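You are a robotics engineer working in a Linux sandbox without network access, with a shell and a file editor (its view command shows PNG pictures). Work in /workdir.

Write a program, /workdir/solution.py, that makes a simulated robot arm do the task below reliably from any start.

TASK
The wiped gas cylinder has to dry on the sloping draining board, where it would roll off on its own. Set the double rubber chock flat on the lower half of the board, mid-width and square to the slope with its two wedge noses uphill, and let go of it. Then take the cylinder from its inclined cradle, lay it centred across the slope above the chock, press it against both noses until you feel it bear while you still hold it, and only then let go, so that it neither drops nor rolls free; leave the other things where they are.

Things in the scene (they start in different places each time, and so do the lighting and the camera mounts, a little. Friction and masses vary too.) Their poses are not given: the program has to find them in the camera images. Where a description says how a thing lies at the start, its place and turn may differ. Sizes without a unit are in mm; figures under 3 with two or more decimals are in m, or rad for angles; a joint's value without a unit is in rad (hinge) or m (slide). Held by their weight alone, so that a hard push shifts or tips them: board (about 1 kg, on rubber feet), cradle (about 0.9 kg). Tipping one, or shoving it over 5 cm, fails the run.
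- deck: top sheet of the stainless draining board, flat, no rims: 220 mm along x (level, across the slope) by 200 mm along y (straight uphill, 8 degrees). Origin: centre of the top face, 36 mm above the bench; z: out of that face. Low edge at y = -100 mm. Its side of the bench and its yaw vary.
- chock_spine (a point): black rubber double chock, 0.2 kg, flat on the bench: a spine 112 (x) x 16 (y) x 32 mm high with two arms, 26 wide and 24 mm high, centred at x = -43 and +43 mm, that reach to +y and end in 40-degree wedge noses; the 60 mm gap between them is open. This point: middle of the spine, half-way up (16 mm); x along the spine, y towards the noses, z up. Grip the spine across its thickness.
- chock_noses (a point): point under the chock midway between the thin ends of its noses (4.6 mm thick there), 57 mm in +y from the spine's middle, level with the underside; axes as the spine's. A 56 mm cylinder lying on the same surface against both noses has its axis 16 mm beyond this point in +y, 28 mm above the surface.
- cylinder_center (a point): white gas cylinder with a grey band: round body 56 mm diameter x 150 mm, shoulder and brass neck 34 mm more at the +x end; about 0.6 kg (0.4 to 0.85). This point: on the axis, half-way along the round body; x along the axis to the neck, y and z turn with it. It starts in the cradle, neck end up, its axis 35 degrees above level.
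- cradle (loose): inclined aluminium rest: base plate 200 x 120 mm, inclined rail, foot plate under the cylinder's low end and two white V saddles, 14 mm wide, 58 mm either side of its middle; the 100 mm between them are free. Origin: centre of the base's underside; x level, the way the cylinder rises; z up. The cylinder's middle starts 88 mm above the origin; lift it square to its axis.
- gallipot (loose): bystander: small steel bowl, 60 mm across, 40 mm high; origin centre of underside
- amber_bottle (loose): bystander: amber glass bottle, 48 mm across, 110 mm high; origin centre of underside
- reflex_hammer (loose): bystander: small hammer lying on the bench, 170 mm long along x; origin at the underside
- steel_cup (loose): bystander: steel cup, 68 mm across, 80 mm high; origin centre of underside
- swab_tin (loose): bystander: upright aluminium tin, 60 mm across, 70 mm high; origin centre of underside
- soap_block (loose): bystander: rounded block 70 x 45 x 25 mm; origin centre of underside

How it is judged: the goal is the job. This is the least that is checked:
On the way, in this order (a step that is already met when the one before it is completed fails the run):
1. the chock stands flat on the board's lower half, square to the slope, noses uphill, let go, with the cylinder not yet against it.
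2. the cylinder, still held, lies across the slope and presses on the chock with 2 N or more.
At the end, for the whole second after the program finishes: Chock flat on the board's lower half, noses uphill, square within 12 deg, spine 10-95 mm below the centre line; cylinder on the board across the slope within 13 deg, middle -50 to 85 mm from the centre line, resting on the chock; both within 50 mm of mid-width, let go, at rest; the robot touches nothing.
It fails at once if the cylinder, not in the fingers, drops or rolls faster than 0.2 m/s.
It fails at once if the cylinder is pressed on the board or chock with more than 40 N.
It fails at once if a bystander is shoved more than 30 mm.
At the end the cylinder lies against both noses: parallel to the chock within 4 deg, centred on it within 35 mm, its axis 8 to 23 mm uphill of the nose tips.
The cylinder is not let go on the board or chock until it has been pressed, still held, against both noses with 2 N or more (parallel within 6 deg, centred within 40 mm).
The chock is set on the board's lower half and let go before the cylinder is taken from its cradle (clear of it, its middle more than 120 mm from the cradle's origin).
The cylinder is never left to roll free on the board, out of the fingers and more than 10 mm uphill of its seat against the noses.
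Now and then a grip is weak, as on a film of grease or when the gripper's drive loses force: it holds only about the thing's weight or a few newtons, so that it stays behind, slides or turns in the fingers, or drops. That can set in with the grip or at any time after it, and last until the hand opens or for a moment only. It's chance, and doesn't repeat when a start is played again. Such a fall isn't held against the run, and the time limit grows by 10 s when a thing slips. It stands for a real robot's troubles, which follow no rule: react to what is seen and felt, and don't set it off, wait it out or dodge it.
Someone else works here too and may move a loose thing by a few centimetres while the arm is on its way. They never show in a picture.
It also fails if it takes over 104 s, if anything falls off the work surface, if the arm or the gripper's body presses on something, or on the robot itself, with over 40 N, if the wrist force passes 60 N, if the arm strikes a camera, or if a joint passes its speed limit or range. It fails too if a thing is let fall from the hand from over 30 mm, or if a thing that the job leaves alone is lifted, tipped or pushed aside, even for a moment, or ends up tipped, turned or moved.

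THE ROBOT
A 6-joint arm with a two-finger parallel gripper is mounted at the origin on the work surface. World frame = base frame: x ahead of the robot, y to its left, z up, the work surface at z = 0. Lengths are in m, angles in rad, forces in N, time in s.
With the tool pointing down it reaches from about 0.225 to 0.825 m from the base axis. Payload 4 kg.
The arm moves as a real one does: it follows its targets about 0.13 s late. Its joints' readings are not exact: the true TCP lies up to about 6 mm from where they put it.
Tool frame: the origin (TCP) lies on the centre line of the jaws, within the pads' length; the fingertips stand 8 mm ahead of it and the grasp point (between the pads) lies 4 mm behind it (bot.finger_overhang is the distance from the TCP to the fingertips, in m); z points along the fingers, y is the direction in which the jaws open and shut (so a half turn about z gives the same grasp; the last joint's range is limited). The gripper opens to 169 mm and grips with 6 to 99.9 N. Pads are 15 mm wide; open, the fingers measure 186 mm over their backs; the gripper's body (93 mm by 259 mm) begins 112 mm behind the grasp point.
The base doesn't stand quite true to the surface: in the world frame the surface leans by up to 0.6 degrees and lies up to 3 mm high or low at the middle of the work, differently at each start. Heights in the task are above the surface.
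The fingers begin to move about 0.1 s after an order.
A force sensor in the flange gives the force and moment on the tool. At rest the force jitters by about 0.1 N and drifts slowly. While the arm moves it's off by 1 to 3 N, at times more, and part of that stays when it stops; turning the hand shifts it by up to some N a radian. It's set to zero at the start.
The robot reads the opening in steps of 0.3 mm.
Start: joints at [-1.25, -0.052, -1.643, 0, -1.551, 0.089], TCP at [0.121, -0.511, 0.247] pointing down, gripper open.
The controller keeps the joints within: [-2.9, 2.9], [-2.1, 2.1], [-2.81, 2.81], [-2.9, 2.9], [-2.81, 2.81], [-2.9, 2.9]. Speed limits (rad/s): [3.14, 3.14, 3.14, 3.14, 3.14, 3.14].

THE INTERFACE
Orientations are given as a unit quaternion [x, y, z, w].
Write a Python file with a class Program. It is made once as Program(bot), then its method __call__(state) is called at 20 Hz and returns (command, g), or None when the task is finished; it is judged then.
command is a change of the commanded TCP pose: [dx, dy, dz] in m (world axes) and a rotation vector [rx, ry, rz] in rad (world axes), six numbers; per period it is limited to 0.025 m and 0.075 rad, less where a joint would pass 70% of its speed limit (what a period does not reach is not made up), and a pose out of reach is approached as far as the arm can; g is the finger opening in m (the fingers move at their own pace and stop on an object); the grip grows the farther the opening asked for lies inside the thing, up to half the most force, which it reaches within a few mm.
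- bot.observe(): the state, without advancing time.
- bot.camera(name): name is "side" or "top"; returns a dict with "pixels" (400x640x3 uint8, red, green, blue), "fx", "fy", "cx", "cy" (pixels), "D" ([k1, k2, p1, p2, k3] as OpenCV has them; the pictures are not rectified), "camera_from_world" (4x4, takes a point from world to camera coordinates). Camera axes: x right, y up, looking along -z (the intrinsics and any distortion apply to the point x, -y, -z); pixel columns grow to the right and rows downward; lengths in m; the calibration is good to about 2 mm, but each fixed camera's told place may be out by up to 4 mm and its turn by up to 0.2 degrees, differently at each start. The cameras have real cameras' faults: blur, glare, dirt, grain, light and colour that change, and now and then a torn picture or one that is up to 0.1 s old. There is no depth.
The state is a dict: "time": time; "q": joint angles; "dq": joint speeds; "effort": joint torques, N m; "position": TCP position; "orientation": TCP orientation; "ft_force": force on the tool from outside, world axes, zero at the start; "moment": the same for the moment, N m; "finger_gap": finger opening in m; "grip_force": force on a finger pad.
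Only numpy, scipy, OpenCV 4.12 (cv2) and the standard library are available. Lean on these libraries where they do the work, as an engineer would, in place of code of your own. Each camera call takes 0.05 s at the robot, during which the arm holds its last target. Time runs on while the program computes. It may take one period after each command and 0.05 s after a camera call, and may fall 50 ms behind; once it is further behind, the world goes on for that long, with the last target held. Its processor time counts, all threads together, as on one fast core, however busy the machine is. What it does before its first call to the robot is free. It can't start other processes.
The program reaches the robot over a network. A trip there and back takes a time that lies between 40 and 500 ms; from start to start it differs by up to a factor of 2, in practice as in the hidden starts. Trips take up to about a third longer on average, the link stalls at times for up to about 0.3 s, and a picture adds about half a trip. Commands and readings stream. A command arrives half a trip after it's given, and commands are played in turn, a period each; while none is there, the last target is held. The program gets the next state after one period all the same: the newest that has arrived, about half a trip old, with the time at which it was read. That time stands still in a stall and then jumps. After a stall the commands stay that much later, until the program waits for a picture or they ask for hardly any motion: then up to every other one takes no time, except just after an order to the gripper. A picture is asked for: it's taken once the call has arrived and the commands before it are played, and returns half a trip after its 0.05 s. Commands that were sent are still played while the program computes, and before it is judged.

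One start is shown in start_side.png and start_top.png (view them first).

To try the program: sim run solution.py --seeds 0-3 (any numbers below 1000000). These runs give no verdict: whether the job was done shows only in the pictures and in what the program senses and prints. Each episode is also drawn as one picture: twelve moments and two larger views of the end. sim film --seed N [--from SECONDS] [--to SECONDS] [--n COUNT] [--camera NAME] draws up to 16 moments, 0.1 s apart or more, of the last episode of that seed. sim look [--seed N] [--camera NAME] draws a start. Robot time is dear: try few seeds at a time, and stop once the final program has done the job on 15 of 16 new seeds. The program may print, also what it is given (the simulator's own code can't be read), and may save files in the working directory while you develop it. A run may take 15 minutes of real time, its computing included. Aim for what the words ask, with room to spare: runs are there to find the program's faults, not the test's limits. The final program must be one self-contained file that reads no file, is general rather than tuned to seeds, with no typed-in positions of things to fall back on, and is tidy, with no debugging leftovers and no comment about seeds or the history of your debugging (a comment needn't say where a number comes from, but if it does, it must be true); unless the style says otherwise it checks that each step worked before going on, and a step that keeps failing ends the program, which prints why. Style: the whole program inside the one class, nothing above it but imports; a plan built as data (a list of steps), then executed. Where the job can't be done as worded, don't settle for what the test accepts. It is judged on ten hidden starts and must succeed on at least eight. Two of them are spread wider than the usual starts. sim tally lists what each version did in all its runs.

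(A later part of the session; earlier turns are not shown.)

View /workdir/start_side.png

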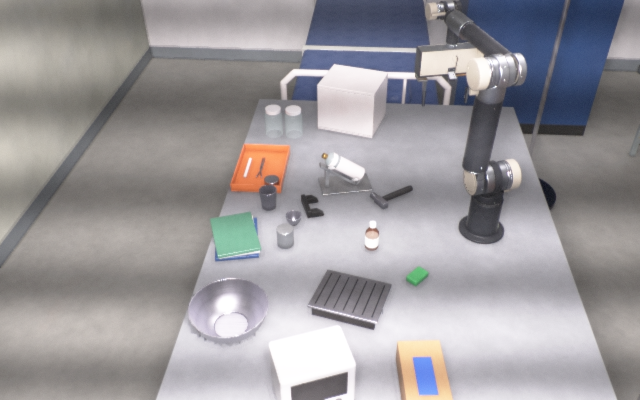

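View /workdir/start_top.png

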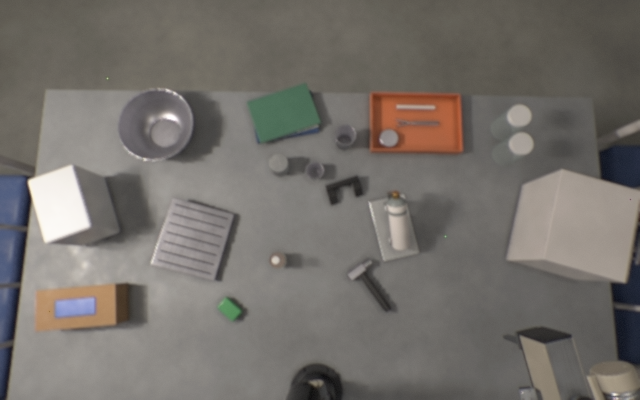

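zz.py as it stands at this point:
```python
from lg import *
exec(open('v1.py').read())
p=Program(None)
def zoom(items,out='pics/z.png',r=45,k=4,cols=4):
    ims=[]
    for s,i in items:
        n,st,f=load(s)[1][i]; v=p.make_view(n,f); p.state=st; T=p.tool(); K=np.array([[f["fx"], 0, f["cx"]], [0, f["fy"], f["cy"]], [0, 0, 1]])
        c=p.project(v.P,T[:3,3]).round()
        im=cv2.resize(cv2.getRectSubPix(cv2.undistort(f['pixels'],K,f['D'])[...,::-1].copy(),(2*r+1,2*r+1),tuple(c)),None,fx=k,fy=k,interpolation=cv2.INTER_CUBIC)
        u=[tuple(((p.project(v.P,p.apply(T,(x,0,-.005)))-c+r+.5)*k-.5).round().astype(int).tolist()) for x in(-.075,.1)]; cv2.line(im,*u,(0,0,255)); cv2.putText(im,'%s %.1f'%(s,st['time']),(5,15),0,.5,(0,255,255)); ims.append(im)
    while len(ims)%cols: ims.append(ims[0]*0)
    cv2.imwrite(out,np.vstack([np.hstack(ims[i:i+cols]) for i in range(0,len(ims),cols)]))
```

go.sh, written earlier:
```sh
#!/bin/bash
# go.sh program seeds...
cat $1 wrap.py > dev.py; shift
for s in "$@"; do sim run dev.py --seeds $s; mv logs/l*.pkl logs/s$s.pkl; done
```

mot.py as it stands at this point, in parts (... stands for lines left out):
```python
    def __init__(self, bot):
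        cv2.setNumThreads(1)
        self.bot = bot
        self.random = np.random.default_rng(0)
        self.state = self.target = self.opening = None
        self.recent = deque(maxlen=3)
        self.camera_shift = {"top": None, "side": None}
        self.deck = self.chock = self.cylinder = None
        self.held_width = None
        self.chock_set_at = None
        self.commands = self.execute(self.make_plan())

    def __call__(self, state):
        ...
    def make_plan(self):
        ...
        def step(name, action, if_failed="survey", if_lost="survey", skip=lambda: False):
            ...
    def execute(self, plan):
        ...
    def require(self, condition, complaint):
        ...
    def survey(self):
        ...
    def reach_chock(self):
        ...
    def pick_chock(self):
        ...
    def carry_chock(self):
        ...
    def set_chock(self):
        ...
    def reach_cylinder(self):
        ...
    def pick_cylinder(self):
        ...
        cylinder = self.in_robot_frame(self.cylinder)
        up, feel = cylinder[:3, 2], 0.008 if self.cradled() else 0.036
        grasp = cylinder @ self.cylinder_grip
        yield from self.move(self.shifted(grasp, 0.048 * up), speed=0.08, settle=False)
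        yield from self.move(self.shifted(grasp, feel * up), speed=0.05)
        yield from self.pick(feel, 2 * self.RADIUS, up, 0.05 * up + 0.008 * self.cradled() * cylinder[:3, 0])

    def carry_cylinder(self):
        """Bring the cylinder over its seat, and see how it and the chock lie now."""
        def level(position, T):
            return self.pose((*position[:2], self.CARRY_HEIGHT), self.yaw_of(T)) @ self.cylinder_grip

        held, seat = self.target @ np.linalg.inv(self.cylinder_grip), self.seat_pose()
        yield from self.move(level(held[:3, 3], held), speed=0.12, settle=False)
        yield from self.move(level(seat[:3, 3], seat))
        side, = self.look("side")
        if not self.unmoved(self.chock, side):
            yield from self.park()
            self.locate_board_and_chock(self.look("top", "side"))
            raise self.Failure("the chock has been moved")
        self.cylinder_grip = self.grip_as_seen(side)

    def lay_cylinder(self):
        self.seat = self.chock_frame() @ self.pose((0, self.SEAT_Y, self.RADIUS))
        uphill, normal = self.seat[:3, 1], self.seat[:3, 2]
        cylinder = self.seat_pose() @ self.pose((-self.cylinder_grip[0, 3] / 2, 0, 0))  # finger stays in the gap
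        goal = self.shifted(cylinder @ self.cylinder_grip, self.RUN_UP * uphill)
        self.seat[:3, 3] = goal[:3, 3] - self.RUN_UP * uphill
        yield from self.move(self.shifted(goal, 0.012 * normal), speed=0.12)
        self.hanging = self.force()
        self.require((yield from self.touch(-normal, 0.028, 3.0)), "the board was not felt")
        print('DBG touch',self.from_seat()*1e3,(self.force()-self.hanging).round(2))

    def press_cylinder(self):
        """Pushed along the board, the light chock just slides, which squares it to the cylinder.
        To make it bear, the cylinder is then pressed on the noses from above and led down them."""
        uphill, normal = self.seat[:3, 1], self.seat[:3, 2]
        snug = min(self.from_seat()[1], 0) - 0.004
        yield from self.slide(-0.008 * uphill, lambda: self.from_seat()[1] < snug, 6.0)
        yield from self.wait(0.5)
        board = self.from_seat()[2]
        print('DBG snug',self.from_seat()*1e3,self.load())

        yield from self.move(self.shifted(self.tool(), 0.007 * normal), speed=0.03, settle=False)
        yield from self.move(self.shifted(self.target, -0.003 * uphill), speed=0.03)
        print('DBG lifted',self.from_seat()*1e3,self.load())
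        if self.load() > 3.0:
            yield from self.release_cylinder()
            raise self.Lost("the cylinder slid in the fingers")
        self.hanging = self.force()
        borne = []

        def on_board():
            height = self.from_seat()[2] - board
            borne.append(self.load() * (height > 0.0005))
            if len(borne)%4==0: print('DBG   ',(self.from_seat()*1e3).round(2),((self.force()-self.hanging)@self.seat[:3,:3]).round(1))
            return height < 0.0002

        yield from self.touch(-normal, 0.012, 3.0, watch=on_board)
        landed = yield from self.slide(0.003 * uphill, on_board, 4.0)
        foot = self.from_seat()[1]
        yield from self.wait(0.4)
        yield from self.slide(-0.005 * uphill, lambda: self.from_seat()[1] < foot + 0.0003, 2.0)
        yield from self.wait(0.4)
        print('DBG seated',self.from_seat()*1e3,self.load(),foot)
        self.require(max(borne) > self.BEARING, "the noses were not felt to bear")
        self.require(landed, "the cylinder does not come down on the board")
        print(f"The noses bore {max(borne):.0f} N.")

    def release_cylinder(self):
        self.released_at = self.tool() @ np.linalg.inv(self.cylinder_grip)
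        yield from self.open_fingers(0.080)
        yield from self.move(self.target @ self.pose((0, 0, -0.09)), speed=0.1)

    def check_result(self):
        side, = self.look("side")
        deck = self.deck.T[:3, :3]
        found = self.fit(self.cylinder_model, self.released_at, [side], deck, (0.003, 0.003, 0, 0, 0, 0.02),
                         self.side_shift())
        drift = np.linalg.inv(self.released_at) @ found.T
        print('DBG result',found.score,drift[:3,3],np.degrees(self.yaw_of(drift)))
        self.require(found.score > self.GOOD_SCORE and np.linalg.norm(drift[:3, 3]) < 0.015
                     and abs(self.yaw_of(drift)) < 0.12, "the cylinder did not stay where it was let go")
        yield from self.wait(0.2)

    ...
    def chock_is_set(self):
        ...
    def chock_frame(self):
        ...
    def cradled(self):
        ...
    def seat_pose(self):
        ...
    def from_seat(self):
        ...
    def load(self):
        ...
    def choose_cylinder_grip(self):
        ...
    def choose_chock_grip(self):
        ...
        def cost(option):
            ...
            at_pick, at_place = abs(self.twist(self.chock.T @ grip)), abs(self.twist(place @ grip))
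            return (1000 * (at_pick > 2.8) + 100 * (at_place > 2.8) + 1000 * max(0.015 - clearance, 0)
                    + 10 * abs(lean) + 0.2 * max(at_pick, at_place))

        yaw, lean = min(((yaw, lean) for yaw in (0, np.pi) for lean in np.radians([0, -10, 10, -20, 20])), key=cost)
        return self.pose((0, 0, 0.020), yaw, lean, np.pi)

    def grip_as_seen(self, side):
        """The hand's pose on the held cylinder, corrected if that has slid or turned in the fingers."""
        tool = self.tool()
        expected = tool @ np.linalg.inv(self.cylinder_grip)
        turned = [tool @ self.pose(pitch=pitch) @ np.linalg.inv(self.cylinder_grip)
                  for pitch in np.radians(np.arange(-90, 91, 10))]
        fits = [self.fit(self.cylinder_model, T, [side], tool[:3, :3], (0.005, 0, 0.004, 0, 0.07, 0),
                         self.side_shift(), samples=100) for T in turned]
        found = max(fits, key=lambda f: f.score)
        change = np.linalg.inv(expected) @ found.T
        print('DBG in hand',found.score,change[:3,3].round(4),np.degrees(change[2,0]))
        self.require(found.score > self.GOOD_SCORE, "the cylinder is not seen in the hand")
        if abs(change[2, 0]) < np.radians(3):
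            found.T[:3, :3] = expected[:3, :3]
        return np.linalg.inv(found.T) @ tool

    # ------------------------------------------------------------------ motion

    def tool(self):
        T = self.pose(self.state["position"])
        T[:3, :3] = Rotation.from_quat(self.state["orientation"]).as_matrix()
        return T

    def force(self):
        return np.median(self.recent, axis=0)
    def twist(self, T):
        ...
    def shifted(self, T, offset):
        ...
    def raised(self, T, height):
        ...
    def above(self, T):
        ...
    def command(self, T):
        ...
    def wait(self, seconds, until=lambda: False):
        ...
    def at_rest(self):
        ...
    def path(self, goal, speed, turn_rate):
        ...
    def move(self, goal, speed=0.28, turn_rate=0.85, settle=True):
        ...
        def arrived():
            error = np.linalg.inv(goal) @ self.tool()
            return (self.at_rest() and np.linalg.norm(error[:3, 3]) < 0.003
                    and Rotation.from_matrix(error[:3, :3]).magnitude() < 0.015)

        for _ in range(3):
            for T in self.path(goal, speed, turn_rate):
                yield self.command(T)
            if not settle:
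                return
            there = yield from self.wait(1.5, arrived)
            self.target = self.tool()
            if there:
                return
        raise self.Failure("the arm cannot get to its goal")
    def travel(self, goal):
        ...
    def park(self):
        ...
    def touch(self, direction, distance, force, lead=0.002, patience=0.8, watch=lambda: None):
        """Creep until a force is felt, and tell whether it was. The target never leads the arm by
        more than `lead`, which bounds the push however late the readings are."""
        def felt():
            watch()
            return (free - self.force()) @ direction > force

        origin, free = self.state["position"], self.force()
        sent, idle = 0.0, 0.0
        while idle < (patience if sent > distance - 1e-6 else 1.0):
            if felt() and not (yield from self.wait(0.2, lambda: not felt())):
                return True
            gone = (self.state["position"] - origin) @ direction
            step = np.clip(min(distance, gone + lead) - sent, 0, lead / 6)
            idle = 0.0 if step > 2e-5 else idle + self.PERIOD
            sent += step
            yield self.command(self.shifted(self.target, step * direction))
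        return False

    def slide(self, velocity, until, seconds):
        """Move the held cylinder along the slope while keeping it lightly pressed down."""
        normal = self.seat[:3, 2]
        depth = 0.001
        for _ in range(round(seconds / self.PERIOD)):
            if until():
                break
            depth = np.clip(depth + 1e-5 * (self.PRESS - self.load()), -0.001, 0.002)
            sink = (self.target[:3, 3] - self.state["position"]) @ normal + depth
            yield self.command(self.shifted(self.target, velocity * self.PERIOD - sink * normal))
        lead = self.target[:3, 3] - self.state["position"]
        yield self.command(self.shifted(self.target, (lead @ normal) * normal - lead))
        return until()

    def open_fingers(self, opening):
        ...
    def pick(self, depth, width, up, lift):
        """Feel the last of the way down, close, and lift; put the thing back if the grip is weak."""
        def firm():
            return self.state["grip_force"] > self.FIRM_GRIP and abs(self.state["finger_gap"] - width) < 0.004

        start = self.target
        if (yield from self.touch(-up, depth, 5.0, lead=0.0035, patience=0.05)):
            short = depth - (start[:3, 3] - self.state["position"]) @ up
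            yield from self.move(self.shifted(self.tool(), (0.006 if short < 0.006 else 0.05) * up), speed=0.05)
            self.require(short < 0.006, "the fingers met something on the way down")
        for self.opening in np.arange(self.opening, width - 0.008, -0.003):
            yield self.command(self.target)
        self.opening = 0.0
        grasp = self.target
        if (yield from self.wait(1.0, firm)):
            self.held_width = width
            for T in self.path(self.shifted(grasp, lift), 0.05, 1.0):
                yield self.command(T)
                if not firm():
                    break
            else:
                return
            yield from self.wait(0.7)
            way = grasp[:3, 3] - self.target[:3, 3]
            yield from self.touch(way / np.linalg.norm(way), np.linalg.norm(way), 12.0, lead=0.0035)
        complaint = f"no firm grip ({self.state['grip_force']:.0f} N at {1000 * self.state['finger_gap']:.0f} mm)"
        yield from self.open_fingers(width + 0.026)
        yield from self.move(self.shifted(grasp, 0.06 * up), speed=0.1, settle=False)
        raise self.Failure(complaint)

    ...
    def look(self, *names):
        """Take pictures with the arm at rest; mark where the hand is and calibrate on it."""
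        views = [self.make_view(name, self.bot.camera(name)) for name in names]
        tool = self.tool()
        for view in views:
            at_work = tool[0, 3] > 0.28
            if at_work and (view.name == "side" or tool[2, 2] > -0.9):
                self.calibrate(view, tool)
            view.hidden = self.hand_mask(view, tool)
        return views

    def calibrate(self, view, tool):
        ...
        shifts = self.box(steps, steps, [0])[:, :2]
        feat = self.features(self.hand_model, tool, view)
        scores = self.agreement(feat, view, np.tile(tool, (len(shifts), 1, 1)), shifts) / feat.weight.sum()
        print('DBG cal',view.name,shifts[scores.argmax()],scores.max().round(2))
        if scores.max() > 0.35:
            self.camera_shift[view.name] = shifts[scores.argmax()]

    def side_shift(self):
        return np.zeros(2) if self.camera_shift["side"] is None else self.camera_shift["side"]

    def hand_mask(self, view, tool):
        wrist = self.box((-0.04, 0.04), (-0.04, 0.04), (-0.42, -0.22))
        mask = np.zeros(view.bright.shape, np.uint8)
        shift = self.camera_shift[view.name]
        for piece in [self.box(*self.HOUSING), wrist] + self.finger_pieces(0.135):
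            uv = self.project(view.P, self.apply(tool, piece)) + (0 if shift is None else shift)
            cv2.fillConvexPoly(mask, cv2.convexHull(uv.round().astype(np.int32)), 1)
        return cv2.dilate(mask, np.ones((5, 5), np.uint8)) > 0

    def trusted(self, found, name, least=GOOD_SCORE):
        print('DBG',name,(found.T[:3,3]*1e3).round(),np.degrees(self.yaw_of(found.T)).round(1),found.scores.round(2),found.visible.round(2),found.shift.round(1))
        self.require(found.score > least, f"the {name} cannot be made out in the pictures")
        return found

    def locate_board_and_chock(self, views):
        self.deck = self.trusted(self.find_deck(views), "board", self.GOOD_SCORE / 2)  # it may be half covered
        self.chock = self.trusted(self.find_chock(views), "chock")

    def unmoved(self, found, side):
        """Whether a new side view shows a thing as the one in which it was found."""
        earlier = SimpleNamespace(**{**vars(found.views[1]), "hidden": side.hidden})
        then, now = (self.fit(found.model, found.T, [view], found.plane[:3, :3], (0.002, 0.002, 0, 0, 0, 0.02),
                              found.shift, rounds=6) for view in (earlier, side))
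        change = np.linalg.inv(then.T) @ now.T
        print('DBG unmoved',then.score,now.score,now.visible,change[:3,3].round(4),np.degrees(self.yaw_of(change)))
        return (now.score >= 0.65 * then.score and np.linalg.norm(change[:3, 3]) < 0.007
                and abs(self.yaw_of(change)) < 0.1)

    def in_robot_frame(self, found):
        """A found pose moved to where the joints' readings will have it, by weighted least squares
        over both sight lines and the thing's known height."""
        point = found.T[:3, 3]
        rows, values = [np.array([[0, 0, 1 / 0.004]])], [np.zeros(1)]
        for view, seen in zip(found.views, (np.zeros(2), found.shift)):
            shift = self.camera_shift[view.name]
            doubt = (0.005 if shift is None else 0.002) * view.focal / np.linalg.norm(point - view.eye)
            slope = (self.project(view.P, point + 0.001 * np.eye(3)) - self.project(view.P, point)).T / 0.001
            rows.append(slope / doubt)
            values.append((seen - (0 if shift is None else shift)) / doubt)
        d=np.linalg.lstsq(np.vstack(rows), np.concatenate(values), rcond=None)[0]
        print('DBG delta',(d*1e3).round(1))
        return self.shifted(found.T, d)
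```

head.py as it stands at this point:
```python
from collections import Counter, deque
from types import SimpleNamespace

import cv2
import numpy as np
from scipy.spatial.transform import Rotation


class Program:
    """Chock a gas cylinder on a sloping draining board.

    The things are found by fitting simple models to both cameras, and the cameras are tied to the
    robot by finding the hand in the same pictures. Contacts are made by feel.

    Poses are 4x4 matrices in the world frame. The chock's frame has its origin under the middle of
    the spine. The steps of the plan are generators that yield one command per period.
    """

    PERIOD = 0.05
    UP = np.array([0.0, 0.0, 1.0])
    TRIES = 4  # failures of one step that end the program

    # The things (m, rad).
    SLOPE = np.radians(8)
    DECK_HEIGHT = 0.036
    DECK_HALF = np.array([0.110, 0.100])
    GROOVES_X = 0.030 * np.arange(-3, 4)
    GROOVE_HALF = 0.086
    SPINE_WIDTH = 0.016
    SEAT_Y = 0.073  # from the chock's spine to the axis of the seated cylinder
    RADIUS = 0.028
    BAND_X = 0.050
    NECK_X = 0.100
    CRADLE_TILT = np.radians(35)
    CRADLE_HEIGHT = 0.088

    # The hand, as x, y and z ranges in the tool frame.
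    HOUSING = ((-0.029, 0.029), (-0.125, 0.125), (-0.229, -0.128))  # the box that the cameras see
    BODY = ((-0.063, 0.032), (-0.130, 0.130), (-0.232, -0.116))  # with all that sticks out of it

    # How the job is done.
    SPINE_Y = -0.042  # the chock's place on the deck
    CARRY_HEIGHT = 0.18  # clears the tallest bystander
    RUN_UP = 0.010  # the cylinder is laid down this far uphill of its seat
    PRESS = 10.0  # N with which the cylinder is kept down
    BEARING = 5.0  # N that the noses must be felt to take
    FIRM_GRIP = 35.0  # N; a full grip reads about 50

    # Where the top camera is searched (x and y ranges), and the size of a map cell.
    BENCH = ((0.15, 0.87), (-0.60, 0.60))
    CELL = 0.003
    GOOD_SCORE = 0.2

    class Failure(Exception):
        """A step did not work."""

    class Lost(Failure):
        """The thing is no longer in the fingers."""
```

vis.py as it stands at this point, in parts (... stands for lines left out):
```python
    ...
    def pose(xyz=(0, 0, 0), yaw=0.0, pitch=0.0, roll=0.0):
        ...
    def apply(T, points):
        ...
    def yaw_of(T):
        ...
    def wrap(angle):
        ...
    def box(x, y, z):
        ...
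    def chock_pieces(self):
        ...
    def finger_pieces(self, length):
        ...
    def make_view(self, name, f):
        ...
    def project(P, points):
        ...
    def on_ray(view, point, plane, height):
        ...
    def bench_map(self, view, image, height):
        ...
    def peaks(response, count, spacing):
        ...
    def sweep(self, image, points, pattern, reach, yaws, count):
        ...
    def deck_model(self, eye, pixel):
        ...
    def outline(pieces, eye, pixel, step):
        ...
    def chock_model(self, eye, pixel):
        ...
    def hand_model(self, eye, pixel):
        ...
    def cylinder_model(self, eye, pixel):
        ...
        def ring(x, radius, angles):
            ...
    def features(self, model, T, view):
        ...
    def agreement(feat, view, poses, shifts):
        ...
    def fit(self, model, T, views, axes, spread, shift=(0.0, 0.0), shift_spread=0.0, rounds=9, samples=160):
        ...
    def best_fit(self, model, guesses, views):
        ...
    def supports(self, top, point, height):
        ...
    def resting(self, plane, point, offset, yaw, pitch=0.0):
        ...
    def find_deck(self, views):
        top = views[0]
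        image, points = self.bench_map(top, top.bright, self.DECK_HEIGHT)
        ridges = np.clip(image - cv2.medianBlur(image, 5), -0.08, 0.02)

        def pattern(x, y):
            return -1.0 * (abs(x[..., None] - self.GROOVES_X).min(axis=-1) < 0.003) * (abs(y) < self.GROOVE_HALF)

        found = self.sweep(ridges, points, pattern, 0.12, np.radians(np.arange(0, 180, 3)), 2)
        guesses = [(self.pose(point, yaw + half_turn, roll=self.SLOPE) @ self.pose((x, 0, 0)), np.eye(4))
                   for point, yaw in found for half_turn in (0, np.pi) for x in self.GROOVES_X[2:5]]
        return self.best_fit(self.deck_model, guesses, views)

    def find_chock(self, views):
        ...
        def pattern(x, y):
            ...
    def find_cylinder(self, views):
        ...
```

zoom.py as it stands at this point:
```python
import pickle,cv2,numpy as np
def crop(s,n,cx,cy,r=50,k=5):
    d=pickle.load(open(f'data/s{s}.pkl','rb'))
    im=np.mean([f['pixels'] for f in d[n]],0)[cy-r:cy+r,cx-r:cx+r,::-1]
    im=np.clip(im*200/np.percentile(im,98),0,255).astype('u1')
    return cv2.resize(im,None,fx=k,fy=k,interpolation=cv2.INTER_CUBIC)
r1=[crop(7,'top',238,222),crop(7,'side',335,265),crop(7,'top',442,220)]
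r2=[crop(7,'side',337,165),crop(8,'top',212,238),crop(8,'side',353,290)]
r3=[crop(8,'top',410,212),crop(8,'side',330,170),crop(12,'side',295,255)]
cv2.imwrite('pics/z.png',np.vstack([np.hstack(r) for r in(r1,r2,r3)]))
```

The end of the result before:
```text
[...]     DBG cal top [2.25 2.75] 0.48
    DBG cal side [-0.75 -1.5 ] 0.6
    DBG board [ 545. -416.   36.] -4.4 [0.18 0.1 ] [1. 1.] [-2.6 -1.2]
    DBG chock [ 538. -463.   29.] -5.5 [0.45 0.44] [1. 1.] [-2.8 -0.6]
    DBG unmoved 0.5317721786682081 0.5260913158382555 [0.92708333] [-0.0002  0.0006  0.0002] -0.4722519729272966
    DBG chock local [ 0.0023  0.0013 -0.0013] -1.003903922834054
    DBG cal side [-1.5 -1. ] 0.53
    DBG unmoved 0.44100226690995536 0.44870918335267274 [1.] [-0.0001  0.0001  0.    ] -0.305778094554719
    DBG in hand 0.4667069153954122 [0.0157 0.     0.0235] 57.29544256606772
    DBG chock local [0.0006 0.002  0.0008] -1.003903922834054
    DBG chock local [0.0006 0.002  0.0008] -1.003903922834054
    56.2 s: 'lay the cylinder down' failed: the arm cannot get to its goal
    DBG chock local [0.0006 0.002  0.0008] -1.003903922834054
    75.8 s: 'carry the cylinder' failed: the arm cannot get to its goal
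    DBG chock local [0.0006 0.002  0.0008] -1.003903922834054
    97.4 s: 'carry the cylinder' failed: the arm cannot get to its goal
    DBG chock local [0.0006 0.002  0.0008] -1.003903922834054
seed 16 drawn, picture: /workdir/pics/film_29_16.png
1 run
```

```bash
cd /workdir; python3 -c "
from zz import *
n=len(load(16)[1]); print(n)
zoom([(16,i) for i in range(2,n)][-8:]+[(0,-5),(0,-2),(0,-1)],r=55,k=3); plot(16,24,60)"
```

View /workdir/pics/z.png

View /workdir/pics/p.png

View /workdir/pics/film_29_16.png

```text
10
```

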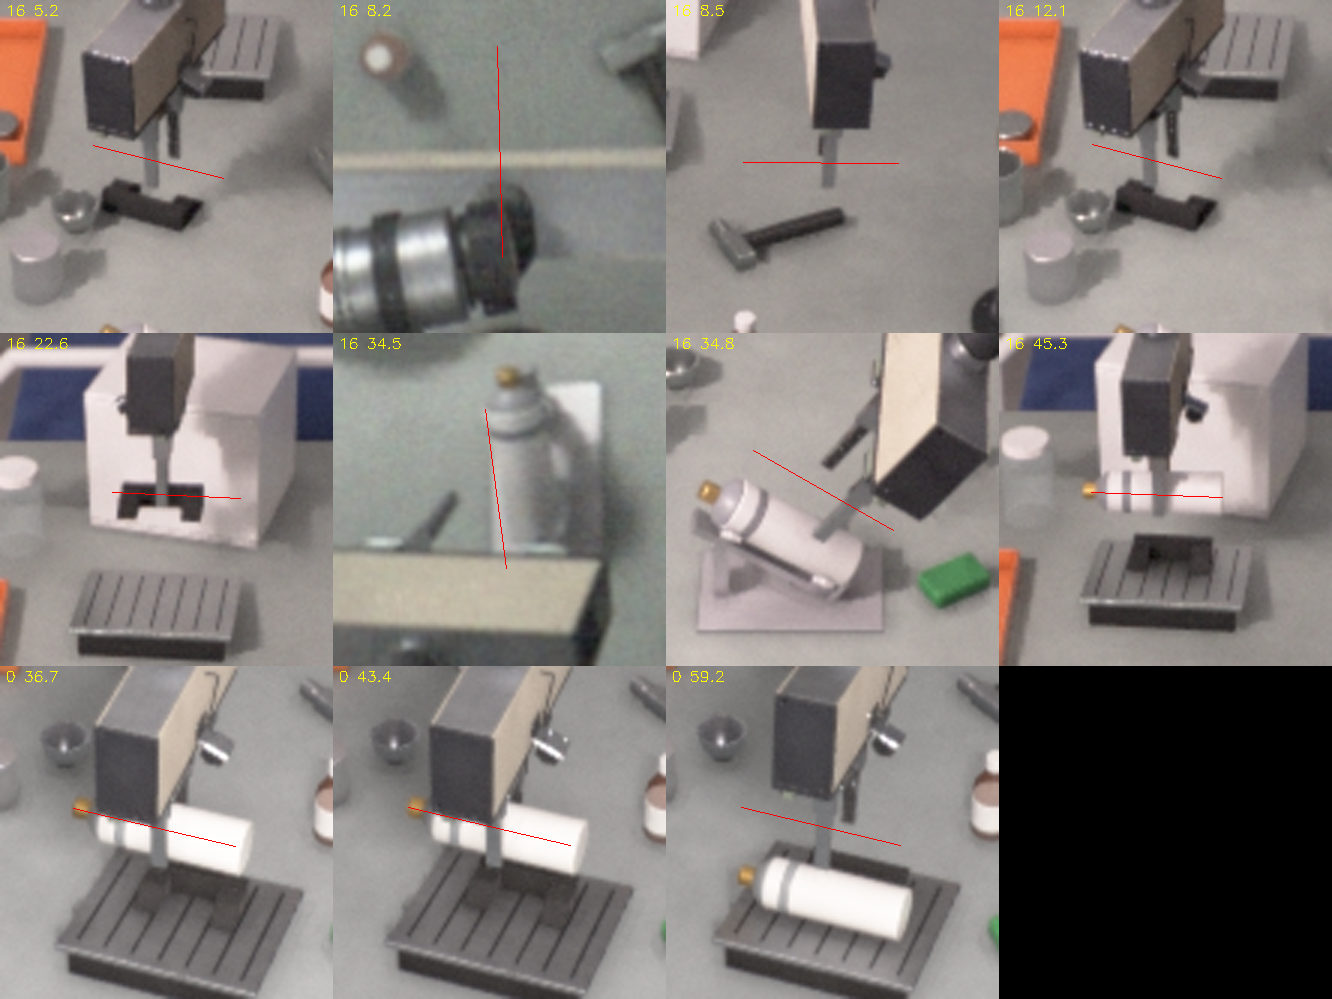

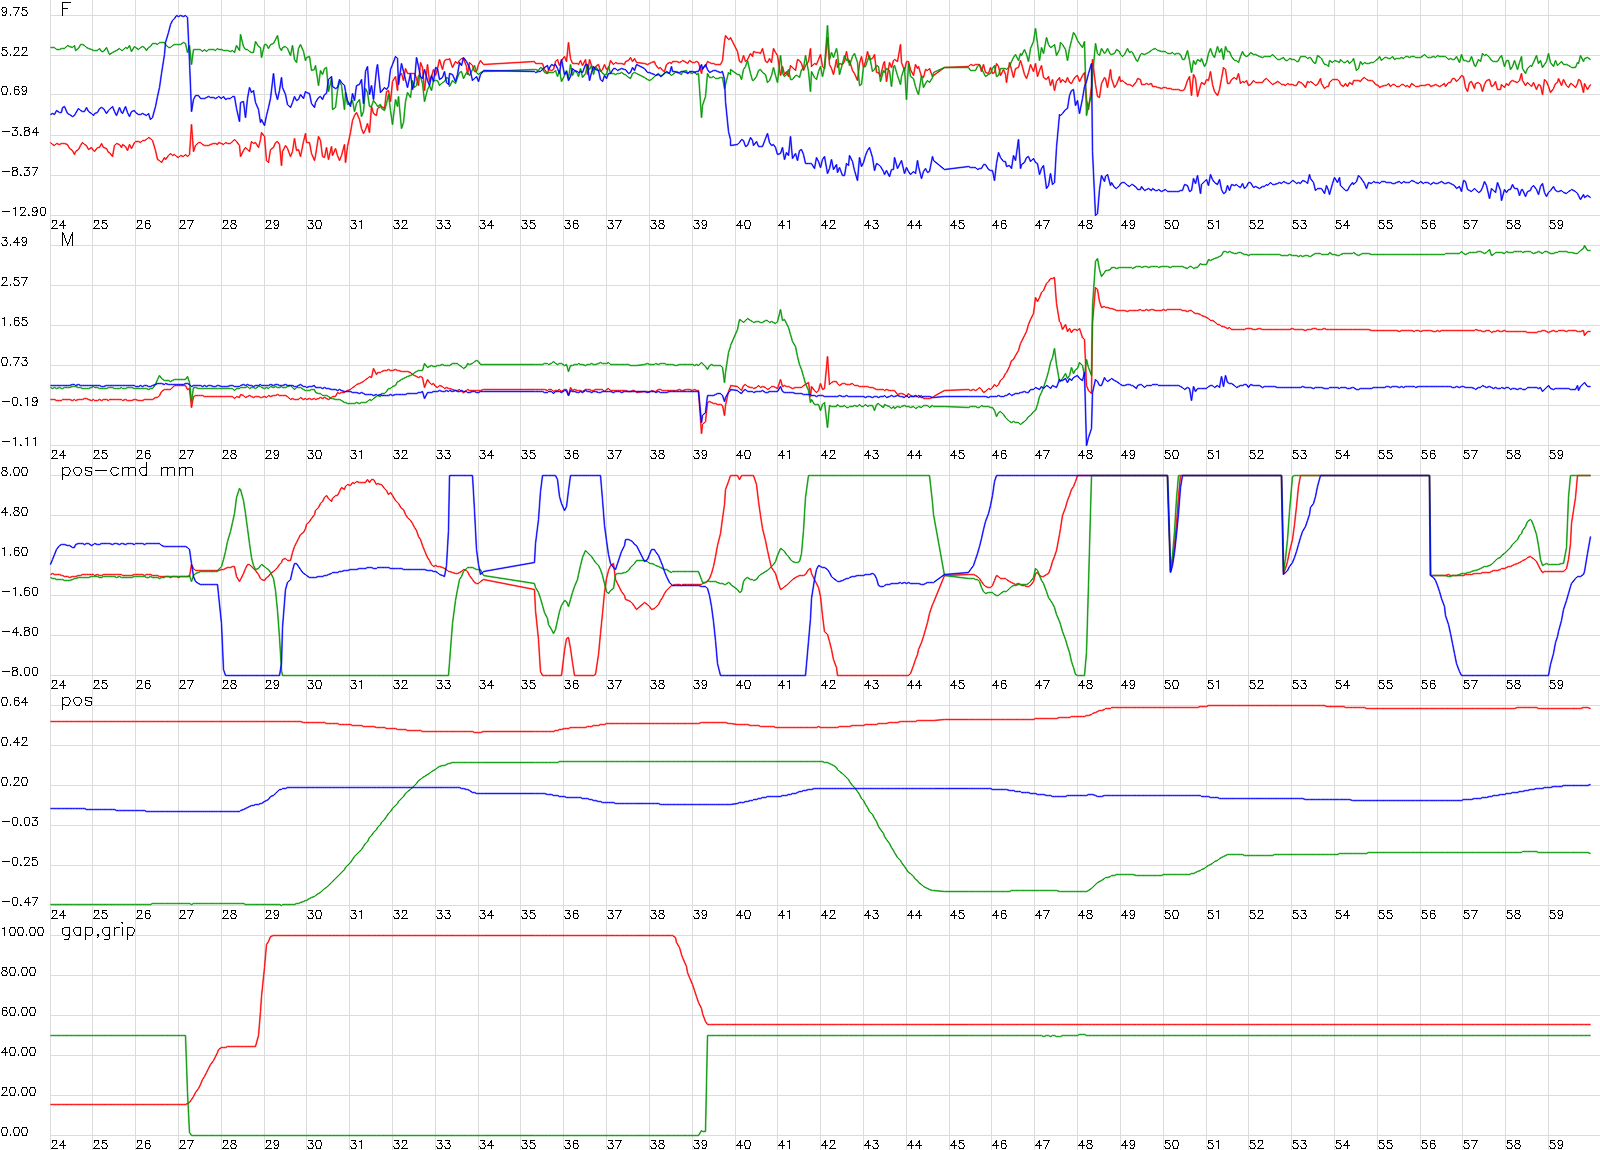

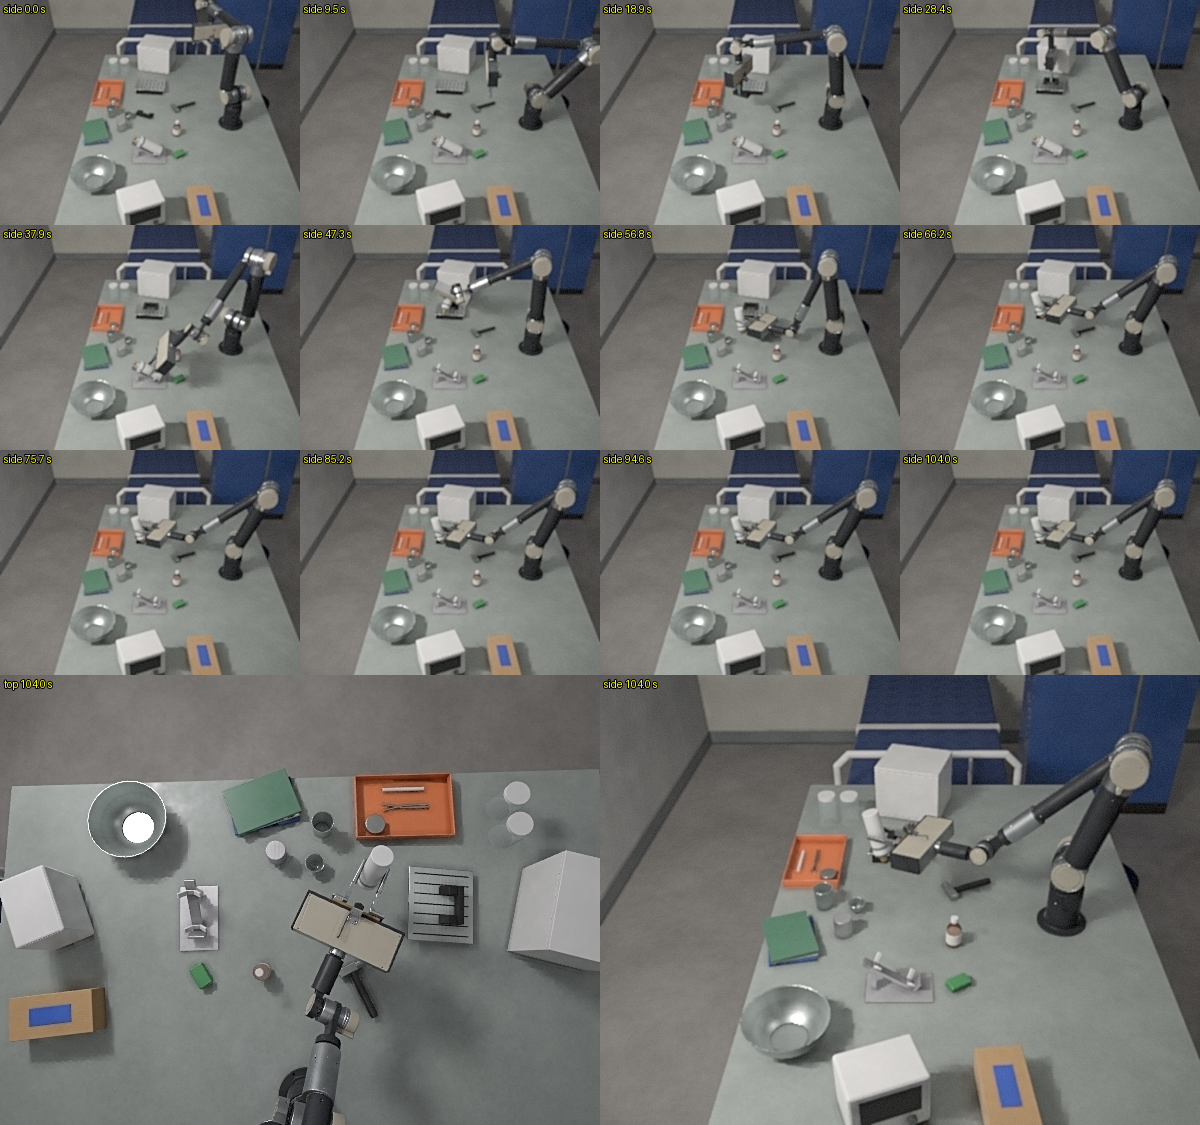

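```bash
cd /workdir; python3 - <<'E'
s=open('mot.py').read()
def rep(a,b,new):
    global s
    i=s.index(a); j=s.index(b,i); s=s[:i]+new+s[j:]
rep("    def carry_cylinder(","    def release_cylinder",'''    def carry_cylinder(self):
        """Bring the cylinder over the chock, and see how both lie now."""
        def level(position, T):
            return self.pose((*position[:2], self.CARRY_HEIGHT), self.yaw_of(T)) @ self.cylinder_grip

        held = self.target @ np.linalg.inv(self.cylinder_grip)
        yield from self.move(level(held[:3, 3], held), speed=0.12, settle=False)
        yield from self.move(level(self.chock.T[:3, 3], self.seat_pose()))
        side, = self.look("side")
        self.cylinder_grip = self.grip_as_seen(side)
        body = self.box((-0.075, 0.11), *[(-self.RADIUS, self.RADIUS)] * 2)
        side.hidden |= self.mask(side, self.tool() @ np.linalg.inv(self.cylinder_grip), [body])
        if not self.unmoved(self.chock, side):
            yield from self.park()
            self.locate_board_and_chock(self.look("top", "side"))
            raise self.Failure("the chock has been moved")

    def lay_cylinder(self):
        """Lay it down a little above its seat. If it has turned far in the fingers, the hand makes
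        up for part of that and the board turns it back the rest of the way."""
        self.seat = self.chock_frame()
        uphill, normal = self.seat[:3, 1], self.seat[:3, 2]
        turned = np.arcsin(self.cylinder_grip[0, 2])
        left = turned - np.clip(turned, -self.MOST_LEAN, self.MOST_LEAN)
        along = -self.cylinder_grip[0, 3] / 2  # keeps the finger in the chock's gap
        hand = self.seat_pose() @ self.pose((along, 0, 0), pitch=left) @ self.cylinder_grip
        self.seat[:3, 3] = hand[:3, 3]
        clearance = 0.012 + 0.11 * np.sin(abs(left))
        yield from self.move(self.shifted(hand, self.RUN_UP * uphill + clearance * normal), speed=0.12)
        self.hanging = self.force()
        if left:
            yield from self.touch(-normal, clearance - 0.006, 15.0, lead=0.003, patience=0.0)
        felt = self.load() > 5.0 or (yield from self.touch(-normal, 0.028, 5.0))
        self.require(felt, "the board was not felt")
        print('DBG touch',self.from_seat()*1e3,(self.force()-self.hanging).round(2))

    def press_cylinder(self):
        """Pushed along the board, the light chock just slides, which squares it to the cylinder.
        To make it bear, the cylinder is then pressed on the noses from above and led down them."""
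        uphill, normal = self.seat[:3, 1], self.seat[:3, 2]
        snug = min(self.from_seat()[1], 0) - 0.002
        yield from self.slide(-0.008 * uphill, lambda: self.from_seat()[1] < snug, 6.0)
        print('DBG snug',self.from_seat()*1e3,self.load())

        yield from self.move(self.shifted(self.tool(), 0.008 * normal - 0.003 * uphill), speed=0.03)
        print('DBG lifted',self.from_seat()*1e3,self.load())
        if self.load() > 3.0:
            yield from self.release_cylinder()
            raise self.Lost("the cylinder slid in the fingers")
        self.hanging = self.force()
        track = []  # (place uphill, height, load) while the cylinder is pressed down

        def runs_level():
            if self.load() > 3.0:
                track.append((*self.from_seat()[1:], self.load()))
                if len(track)%6==0: print('DBG   ',(self.from_seat()*1e3).round(2),((self.force()-self.hanging)@self.seat[:3,:3]).round(1))
            behind = [height for place, height, _ in track if place < track[-1][0] - 0.001]
            return bool(behind) and behind[-1] - track[-1][1] < 0.0003

        yield from self.touch(-normal, 0.014, 3.0, watch=runs_level)
        landed = yield from self.slide(0.004 * uphill, runs_level, 4.0)
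        self.require(landed, "the cylinder does not come down on the board")
        place, height, load = np.transpose(track)
        on_noses = height > height[-1] + 0.0007
        foot = place[np.argmax(height < height[-1] + 0.0002)]
        yield from self.slide(-0.006 * uphill, lambda: self.from_seat()[1] < foot + 0.0005, 3.0)
        print('DBG seated',self.from_seat()*1e3,self.load(),foot)
        self.require(np.sum(on_noses & (load > self.BEARING)) >= 3, "the noses were not felt to bear")
        print(f"The noses bore {load[on_noses].max():.0f} N.")

''')
s=s.replace('''(lead @ normal) * normal - lead))
        return until()''','''(lead @ normal) * normal - lead))
        yield from self.wait(0.45)
        return reached''').replace('''        depth = 0.001
        for _ in range(round(seconds / self.PERIOD)):
            if until():
''','''        depth = 0.001
        for _ in range(round(seconds / self.PERIOD)):
            if reached := until():
''')
s=s.replace("while idle < (patience if","while idle <= (patience if").replace("patience=0.05","patience=0.0")
rep("    def grip_as_seen","    # ------------------------------------------------------------------ motion",'''    def grip_as_seen(self, side):
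        """The hand's pose on the held cylinder, corrected if that has slid or turned in the fingers."""
        tool = self.tool()
        expected = tool @ np.linalg.inv(self.cylinder_grip)

        def merit(found):
            change = np.linalg.inv(expected) @ found.T
            return found.scores[0] - 0.1 * abs(change[2, 0]) - 50 * np.sum(change[:3, 3] ** 2)

        found = max((self.fit(self.cylinder_model, expected @ self.pose(pitch=pitch), [side], tool[:3, :3],
                              (0.005, 0, 0.004, 0, 0.07, 0), self.shift_of(side), samples=100)
                     for pitch in np.radians(np.arange(-80, 81, 10))), key=merit)
        change = np.linalg.inv(expected) @ found.T
        print('DBG in hand',found.scores,found.visible,change[:3,3].round(4),np.degrees(np.arcsin(change[2,0])))
        self.require(found.score > self.GOOD_SCORE, "the cylinder is not seen in the hand")
        if abs(change[2, 0]) < np.radians(3):
            found.T[:3, :3] = expected[:3, :3]
        return np.linalg.inv(found.T) @ tool

''')
s=s.replace('''            there = yield from self.wait(1.5, arrived)
            self.target = self.tool()
            if there:
                return
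''','''            if (yield from self.wait(1.5, arrived)):
                return
            self.target = self.tool()
''')
rep("    def side_shift","    def trusted",'''    def shift_of(self, view):
        return self.camera_shift.get(view.name, np.zeros(2))

    def mask(self, view, T, pieces):
        """The pixels covered by convex pieces that the robot has at a pose."""
        mask = np.zeros(view.bright.shape, np.uint8)
        for piece in pieces:
            uv = self.project(view.P, self.apply(T, piece)) + self.shift_of(view)
            cv2.fillConvexPoly(mask, cv2.convexHull(uv.round().astype(np.int32)), 1)
        return cv2.dilate(mask, np.ones((5, 5), np.uint8)) > 0

''')
s=s.replace("self.hand_mask(view, tool)","self.mask(view, tool, [self.box(*self.HOUSING), self.box(*self.WRIST), *self.finger_pieces(0.135)])")
s=s.replace('''{"top": None, "side": None}''',"{}").replace("self.side_shift()","self.shift_of(side)")
s=s.replace('''            shift = self.camera_shift[view.name]
            doubt = (0.005 if shift is None else 0.002) * view''','''            doubt = (0.002 if view.name in self.camera_shift else 0.005) * view''').replace("(seen - (0 if shift is None else shift))","(seen - self.shift_of(view))")
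rep("    def unmoved","    def in_robot_frame",'''    def unmoved(self, found, side):
        """Whether a new side view shows a thing in the same place as the view it was found in."""
        def refit(T, view, step):
            return self.fit(found.model, T, [view], found.plane[:3, :3], (step, step, 0, 0, 0, 10 * step),
                            found.shift, rounds=6)

        then = refit(found.T, SimpleNamespace(**{**vars(found.views[1]), "hidden": side.hidden}), 0.0003)
        there, nearby = refit(then.T, side, 0.0003), refit(then.T, side, 0.003)
        drift = np.linalg.norm(nearby.T[:3, 3] - then.T[:3, 3])
        print('DBG unmoved',np.round([then.score,there.score,nearby.score,there.visible[0],drift],3))
        return there.score >= 0.65 * then.score and (drift < 0.007 or nearby.score < 1.2 * there.score)

''')
open('mot.py','w').write(s)
s=open('head.py').read()
s=s.replace("GOOD_SCORE = 0.2","GOOD_SCORE = 0.16").replace("\n    # How the job","    WRIST = ((-0.04, 0.04), (-0.04, 0.04), (-0.42, -0.22))\n\n    # How the job").replace("    PRESS =","    MOST_LEAN = np.radians(20)  # of the hand, to make up for a cylinder that has turned\n    PRESS =")
open('head.py','w').write(s)
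s=open('vis.py').read()
s=s.replace('''        return self.best_fit(self.deck_model''','''        if self.deck is not None:
            guesses = [g for g in guesses if g[0][:3, 0] @ self.deck.T[:3, 0] > 0]
        return self.best_fit(self.deck_model''')
open('vis.py','w').write(s)
E
cat head.py mot.py vis.py > v1.py; python3 - <<'E'
from zz import *
for s,i in((16,-1),(0,-2),(0,-5),(2,-2)):
    n,st,f=load(s)[1][i]; p.state=st; p.bot=SimpleNamespace(camera=lambda n:f); v,=p.look('side')
    for pitch in(0,.5,-1):
        p.cylinder_grip=p.pose(pitch=pitch)@p.pose((0.003,0,-.005),roll=np.pi); p.grip_as_seen(v)
# margin between the two slope directions
for s in range(20):
    d=pickle.load(open(f'data/s{s}.pkl','rb')); V=[p.make_view(n,d[n][0]) for n in('top','side')]; o=[]
    for y in(0,np.pi):
        p.deck=SimpleNamespace(T=p.pose(yaw=y)); o.append(p.find_deck(V).score.round(2))
    print(s,*o,end=' | ')
# pitch sign check
g=p.pose(pitch=.6)@p.pose(roll=np.pi); t=np.arcsin(g[0,2]); print(t,(p.pose(pitch=t)@g)[:3,2])
E
```

```text
DBG cal side [-1.25 -1.  ] 0.53
DBG in hand [0.40406675] [0.86875] [-0.0011 -0.      0.0021] -1.0951347491006564
DBG in hand [0.40394664] [0.86875] [-0.      0.      0.0024] -29.756094253820336
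DBG in hand [0.4040146] [0.86875] [-0.0024  0.      0.0004] 55.926710478124505
DBG cal side [0.5 0.5] 0.47
DBG in hand [0.39412232] [0.64930556] [-0.0042 -0.      0.0019] 1.783206577110867
DBG in hand [0.39413222] [0.64930556] [-0.0027  0.      0.0036] -26.851389449476965
DBG in hand [0.39400625] [0.64930556] [-0.004   0.     -0.0023] 58.926593722690164
DBG cal side [0.5  0.25] 0.47
DBG in hand [0.37901981] [0.62847222] [-0.0045  0.      0.0013] 1.4799664830367596
DBG in hand [0.38248918] [0.63958333] [-0.0035  0.      0.0031] -27.343180358328112
DBG in hand [0.37894074] [0.62847222] [-0.0035  0.     -0.003 ] 58.77688515877856
DBG cal side [-3.25  1.25] 0.4
DBG in hand [0.40114028] [0.69583333] [0.0008 0.     0.0001] -2.2681346198437473
DBG in hand [0.40094643] [0.69583333] [ 0.0005  0.     -0.0007] -30.6705583156337
DBG in hand [0.40110324] [0.69583333] [0.0004 0.     0.0006] 55.02346422680721
0 0.3 0.17 | 1 0.39 0.22 | 2 0.41 0.28 | 3 0.35 0.24 | 4 0.4 0.27 | 5 0.35 0.24 | 6 0.45 0.35 | 7 0.35 0.23 | 8 0.44 0.31 | 9 0.38 0.24 | 10 0.33 0.23 | 11 0.32 0.19 | 12 0.37 0.24 | 13 0.38 0.26 | 14 0.35 0.22 | 15 0.47 0.27 | 16 0.36 0.24 | 17 0.35 0.27 | 18 0.36 0.23 | 19 0.34 0.2 | -0.5999999999999999 [-2.05737072e-16 -1.22464680e-16 -1.00000000e+00]
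```

```bash
cd /workdir; python3 - <<'E'
s=open('mot.py').read()
def rep(a,b,new):
    global s
    i=s.index(a); j=s.index(b,i); s=s[:i]+new+s[j:]
rep("        def level(position","        side, = self.look",'''        def upright(place, hand):
            return self.pose((*place[:2, 3], self.CARRY_HEIGHT), self.yaw_of(hand), roll=np.pi)

        yield from self.move(upright(self.target, self.target), speed=0.12, settle=False)
        yield from self.move(upright(self.chock.T, self.seat_pose() @ self.cylinder_grip))
''')
s=s.replace('''        hand = self.seat_pose() @ self.pose((along, 0, 0), pitch=left) @ self.cylinder_grip
''','''        self.cylinder_grip = self.pose(pitch=left) @ self.cylinder_grip
        hand = self.seat_pose() @ self.pose((along, 0, 0)) @ self.cylinder_grip
''')
open('mot.py','w').write(s)
E
cat head.py mot.py vis.py > v1.py; ./go.sh v1.py 16 9 18 | grep -v 'delta\|local'
```

```text
seed 16: ran (64.38 s, 1.52 s of it while the program computed)
  peaks (forces smoothed over 0.04 s; joint_speed as a share of its limit): {'wrist_N': 10.25, 'joint_speed': 0.36}; upsets: ['chock was moved 20 mm at 3.0 s']
  printed:
    DBG board [ 545. -417.   36.] -4.6 [0.38 0.34] [1. 1.] [-2.5 -1.4]
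    DBG chock [578. -61.   0.] 157.9 [0.41 0.54] [1. 1.] [-2.6 -0.7]
    DBG cylinder [526. 319.  88.] -3.0 [0.35 0.52] [1. 1.] [-2.1 -1.3]
    DBG cal side [-1.5 -1.5] 0.44
    DBG unmoved [0.534 0.289 0.517 0.93  0.018]
    4.8 s: 'reach for the chock' failed: the chock has been moved
    DBG board [ 544. -417.   36.] -4.6 [0.38 0.33] [1. 1.] [-2.5 -1.4]
    DBG chock [596. -65.   0.] 157.9 [0.38 0.55] [1. 1.] [-3.2 -0.7]
    DBG cylinder [526. 319.  88.] -2.9 [0.35 0.52] [1. 1.] [-2.  -1.3]
    DBG cal side [-1.5 -1.5] 0.45
    DBG unmoved [0.549 0.551 0.551 0.895 0.001]
    DBG cal side [-1.5 -1. ] 0.58
    DBG unmoved [0.335 0.331 0.331 1.    0.   ]
    DBG cal top [1.5 3. ] 0.48
    DBG cal side [-0.75 -1.5 ] 0.6
    DBG board [ 545. -416.   36.] -4.2 [0.2  0.11] [1. 1.] [-2.6 -1.1]
    DBG chock [ 536. -465.   29.] -6.2 [0.44 0.44] [1. 1.] [-2.8 -0.5]
    DBG unmoved [0.53  0.527 0.527 0.927 0.001]
    DBG cal side [-1.5 -1. ] 0.53
    DBG in hand [0.39174275] [0.88333333] [-0.002   0.      0.0012] -1.9796626349869741
    DBG unmoved [0.438 0.445 0.448 1.    0.002]
    DBG touch [-1.10423329  9.42335344  2.81132478] [-2.04 -1.11 12.13]
    DBG snug [-1.83241697 -4.23972627  3.07629936] 2.941702490507318
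    DBG lifted [-3.10135298 -7.37655127 12.15999926] -0.6322657717775413
    DBG    [-3.01 -7.93  6.04] [-1.8  1.9  7.8]
    DBG    [-3.01 -7.88  5.92] [-1.9  2.2 11.3]
    DBG    [-3.03 -7.86  5.9 ] [-2.2  1.6 11.4]
    DBG    [-2.19 -5.35  4.33] [ 0.9 -0.2  6.9]
    DBG    [-3.43 -3.86  3.66] [ 1.1 -0.1  3.7]
    DBG    [-2.9  -0.7   3.01] [-0.7 -1.3  4.3]
    DBG seated [-4.95650344 -2.72405512  2.97948117] 6.806397208409627 -0.0013344591989545428
    The noses bore 12 N.
    DBG cal side [-1.25 -0.75] 0.53
    DBG result 0.6150061998097052 [-2.53156941e-04  6.01695163e-04  3.68221160e-06] 1.3096717335308012
    62.9 s: done, the cylinder rests against the chock.
seed 16 drawn, picture: /workdir/pics/film_30_16.png
1 run
seed 9: stopped at 20.57 s: the force at the wrist passed 60 N (20.57 s, 0.94 s of it while the program computed)
  peaks (forces smoothed over 0.04 s; joint_speed as a share of its limit): {'wrist_N': 60.05, 'joint_speed': 0.42}; upsets: ['chock was moved 22 mm at 5.1 s']
  printed:
    DBG board [ 506. -191.   36.] 7.8 [0.38 0.37] [1. 1.] [-0.1  2.8]
    DBG chock [642. -43.   0.] 136.0 [0.38 0.38] [1. 1.] [-0.1  3.2]
    DBG cylinder [496. 152.  88.] -8.1 [0.31 0.58] [1. 1.] [0.3 2.9]
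    DBG cal side [-1.5  1.5] 0.49
    DBG unmoved [0.357 0.102 0.318 0.816 0.021]
    7.1 s: 'reach for the chock' failed: the chock has been moved
    DBG board [ 506. -190.   36.] 7.9 [0.39 0.37] [1. 1.] [-0.1  2.4]
    DBG chock [623. -54.   0.] 135.2 [0.33 0.35] [1. 1.] [-0.3  3.3]
    DBG cylinder [496. 152.  88.] -8.2 [0.31 0.58] [1. 1.] [0.3 2.9]
    DBG cal side [-1.5  1.5] 0.49
    DBG unmoved [0.328 0.329 0.339 0.833 0.002]
seed 9 drawn, picture: /workdir/pics/film_31_9.png
1 run
seed 18: ran (67.62 s, 1.57 s of it while the program computed)
  peaks (forces smoothed over 0.04 s; joint_speed as a share of its limit): {'wrist_N': 9.81, 'joint_speed': 0.48}; upsets: ['chock was moved 35 mm at 4.5 s']
  printed:
    DBG board [ 536. -168.   36.] -12.1 [0.42 0.3 ] [1. 1.] [0.1 1.1]
    DBG chock [552.  89.   0.] 92.2 [0.36 0.26] [1. 1.] [-0.4  1.5]
    DBG cylinder [520. 261.  88.] -7.9 [0.33 0.54] [1. 1.] [0.2 1.3]
    DBG cal side [0.5 0.5] 0.38
    DBG unmoved [0.255 0.007 0.093 0.946 0.024]
    6.4 s: 'reach for the chock' failed: the chock has been moved
    DBG board [ 536. -168.   36.] -12.1 [0.42 0.3 ] [1. 1.] [0.  1.3]
    DBG chock [585. 106.   0.] 92.7 [0.36 0.17] [1. 1.] [-0.1  1.8]
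    DBG cylinder [520. 260.  88.] -7.8 [0.33 0.5 ] [1. 1.] [0.2 1.4]
    DBG cal side [0.75 0.5 ] 0.36
    DBG unmoved [0.147 0.148 0.148 0.929 0.   ]
    DBG cal side [0.   1.75] 0.29
    DBG unmoved [0.3   0.291 0.29  1.    0.   ]
    DBG cal top [-0.25  2.  ] 0.46
    DBG cal side [1.  2.5] 0.51
    DBG board [ 536. -169.   36.] -11.9 [0.24 0.11] [1. 1.] [0.1 1.2]
    DBG chock [ 521. -205.   31.] -13.4 [0.4  0.32] [1. 1.] [-0.1  2.2]
    DBG unmoved [0.487 0.464 0.464 0.927 0.001]
    DBG cal side [0.   1.75] 0.3
    DBG in hand [0.33160752] [0.77291667] [ 0.005   0.     -0.0005] -0.14260550260803792
    DBG unmoved [0.324 0.335 0.335 1.    0.   ]
    DBG touch [-2.10457549  9.72089001  2.8630081 ] [-1.81  0.19 13.41]
    DBG snug [-3.12617786 -4.02093548  4.03159399] 0.11526209523928782
    DBG lifted [-5.70330531 -6.97523062 12.86196544] -0.07917636959410625
    DBG    [-5.23 -7.18  5.71] [0.  0.2 6.9]
    DBG    [-5.22 -7.16  5.62] [-0.1  1.  10.3]
    DBG    [-5.21 -7.12  5.59] [-0.5  0.9 11.4]
    DBG    [-4.94 -5.96  4.85] [-0.7  0.2  3.1]
    DBG seated [-9.85940748  0.82472221  2.85736208] 3.5630679528394564 0.003594022242223378
    The noses bore 12 N.
    DBG cal side [0.25 1.5 ] 0.27
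    DBG result 0.5124848334448993 [-1.29976143e-03 -5.25591807e-03 -4.79538178e-05] 2.997990408655725
    66.1 s: done, the cylinder rests against the chock.
seed 18 drawn, picture: /workdir/pics/film_32_18.png
1 run
```

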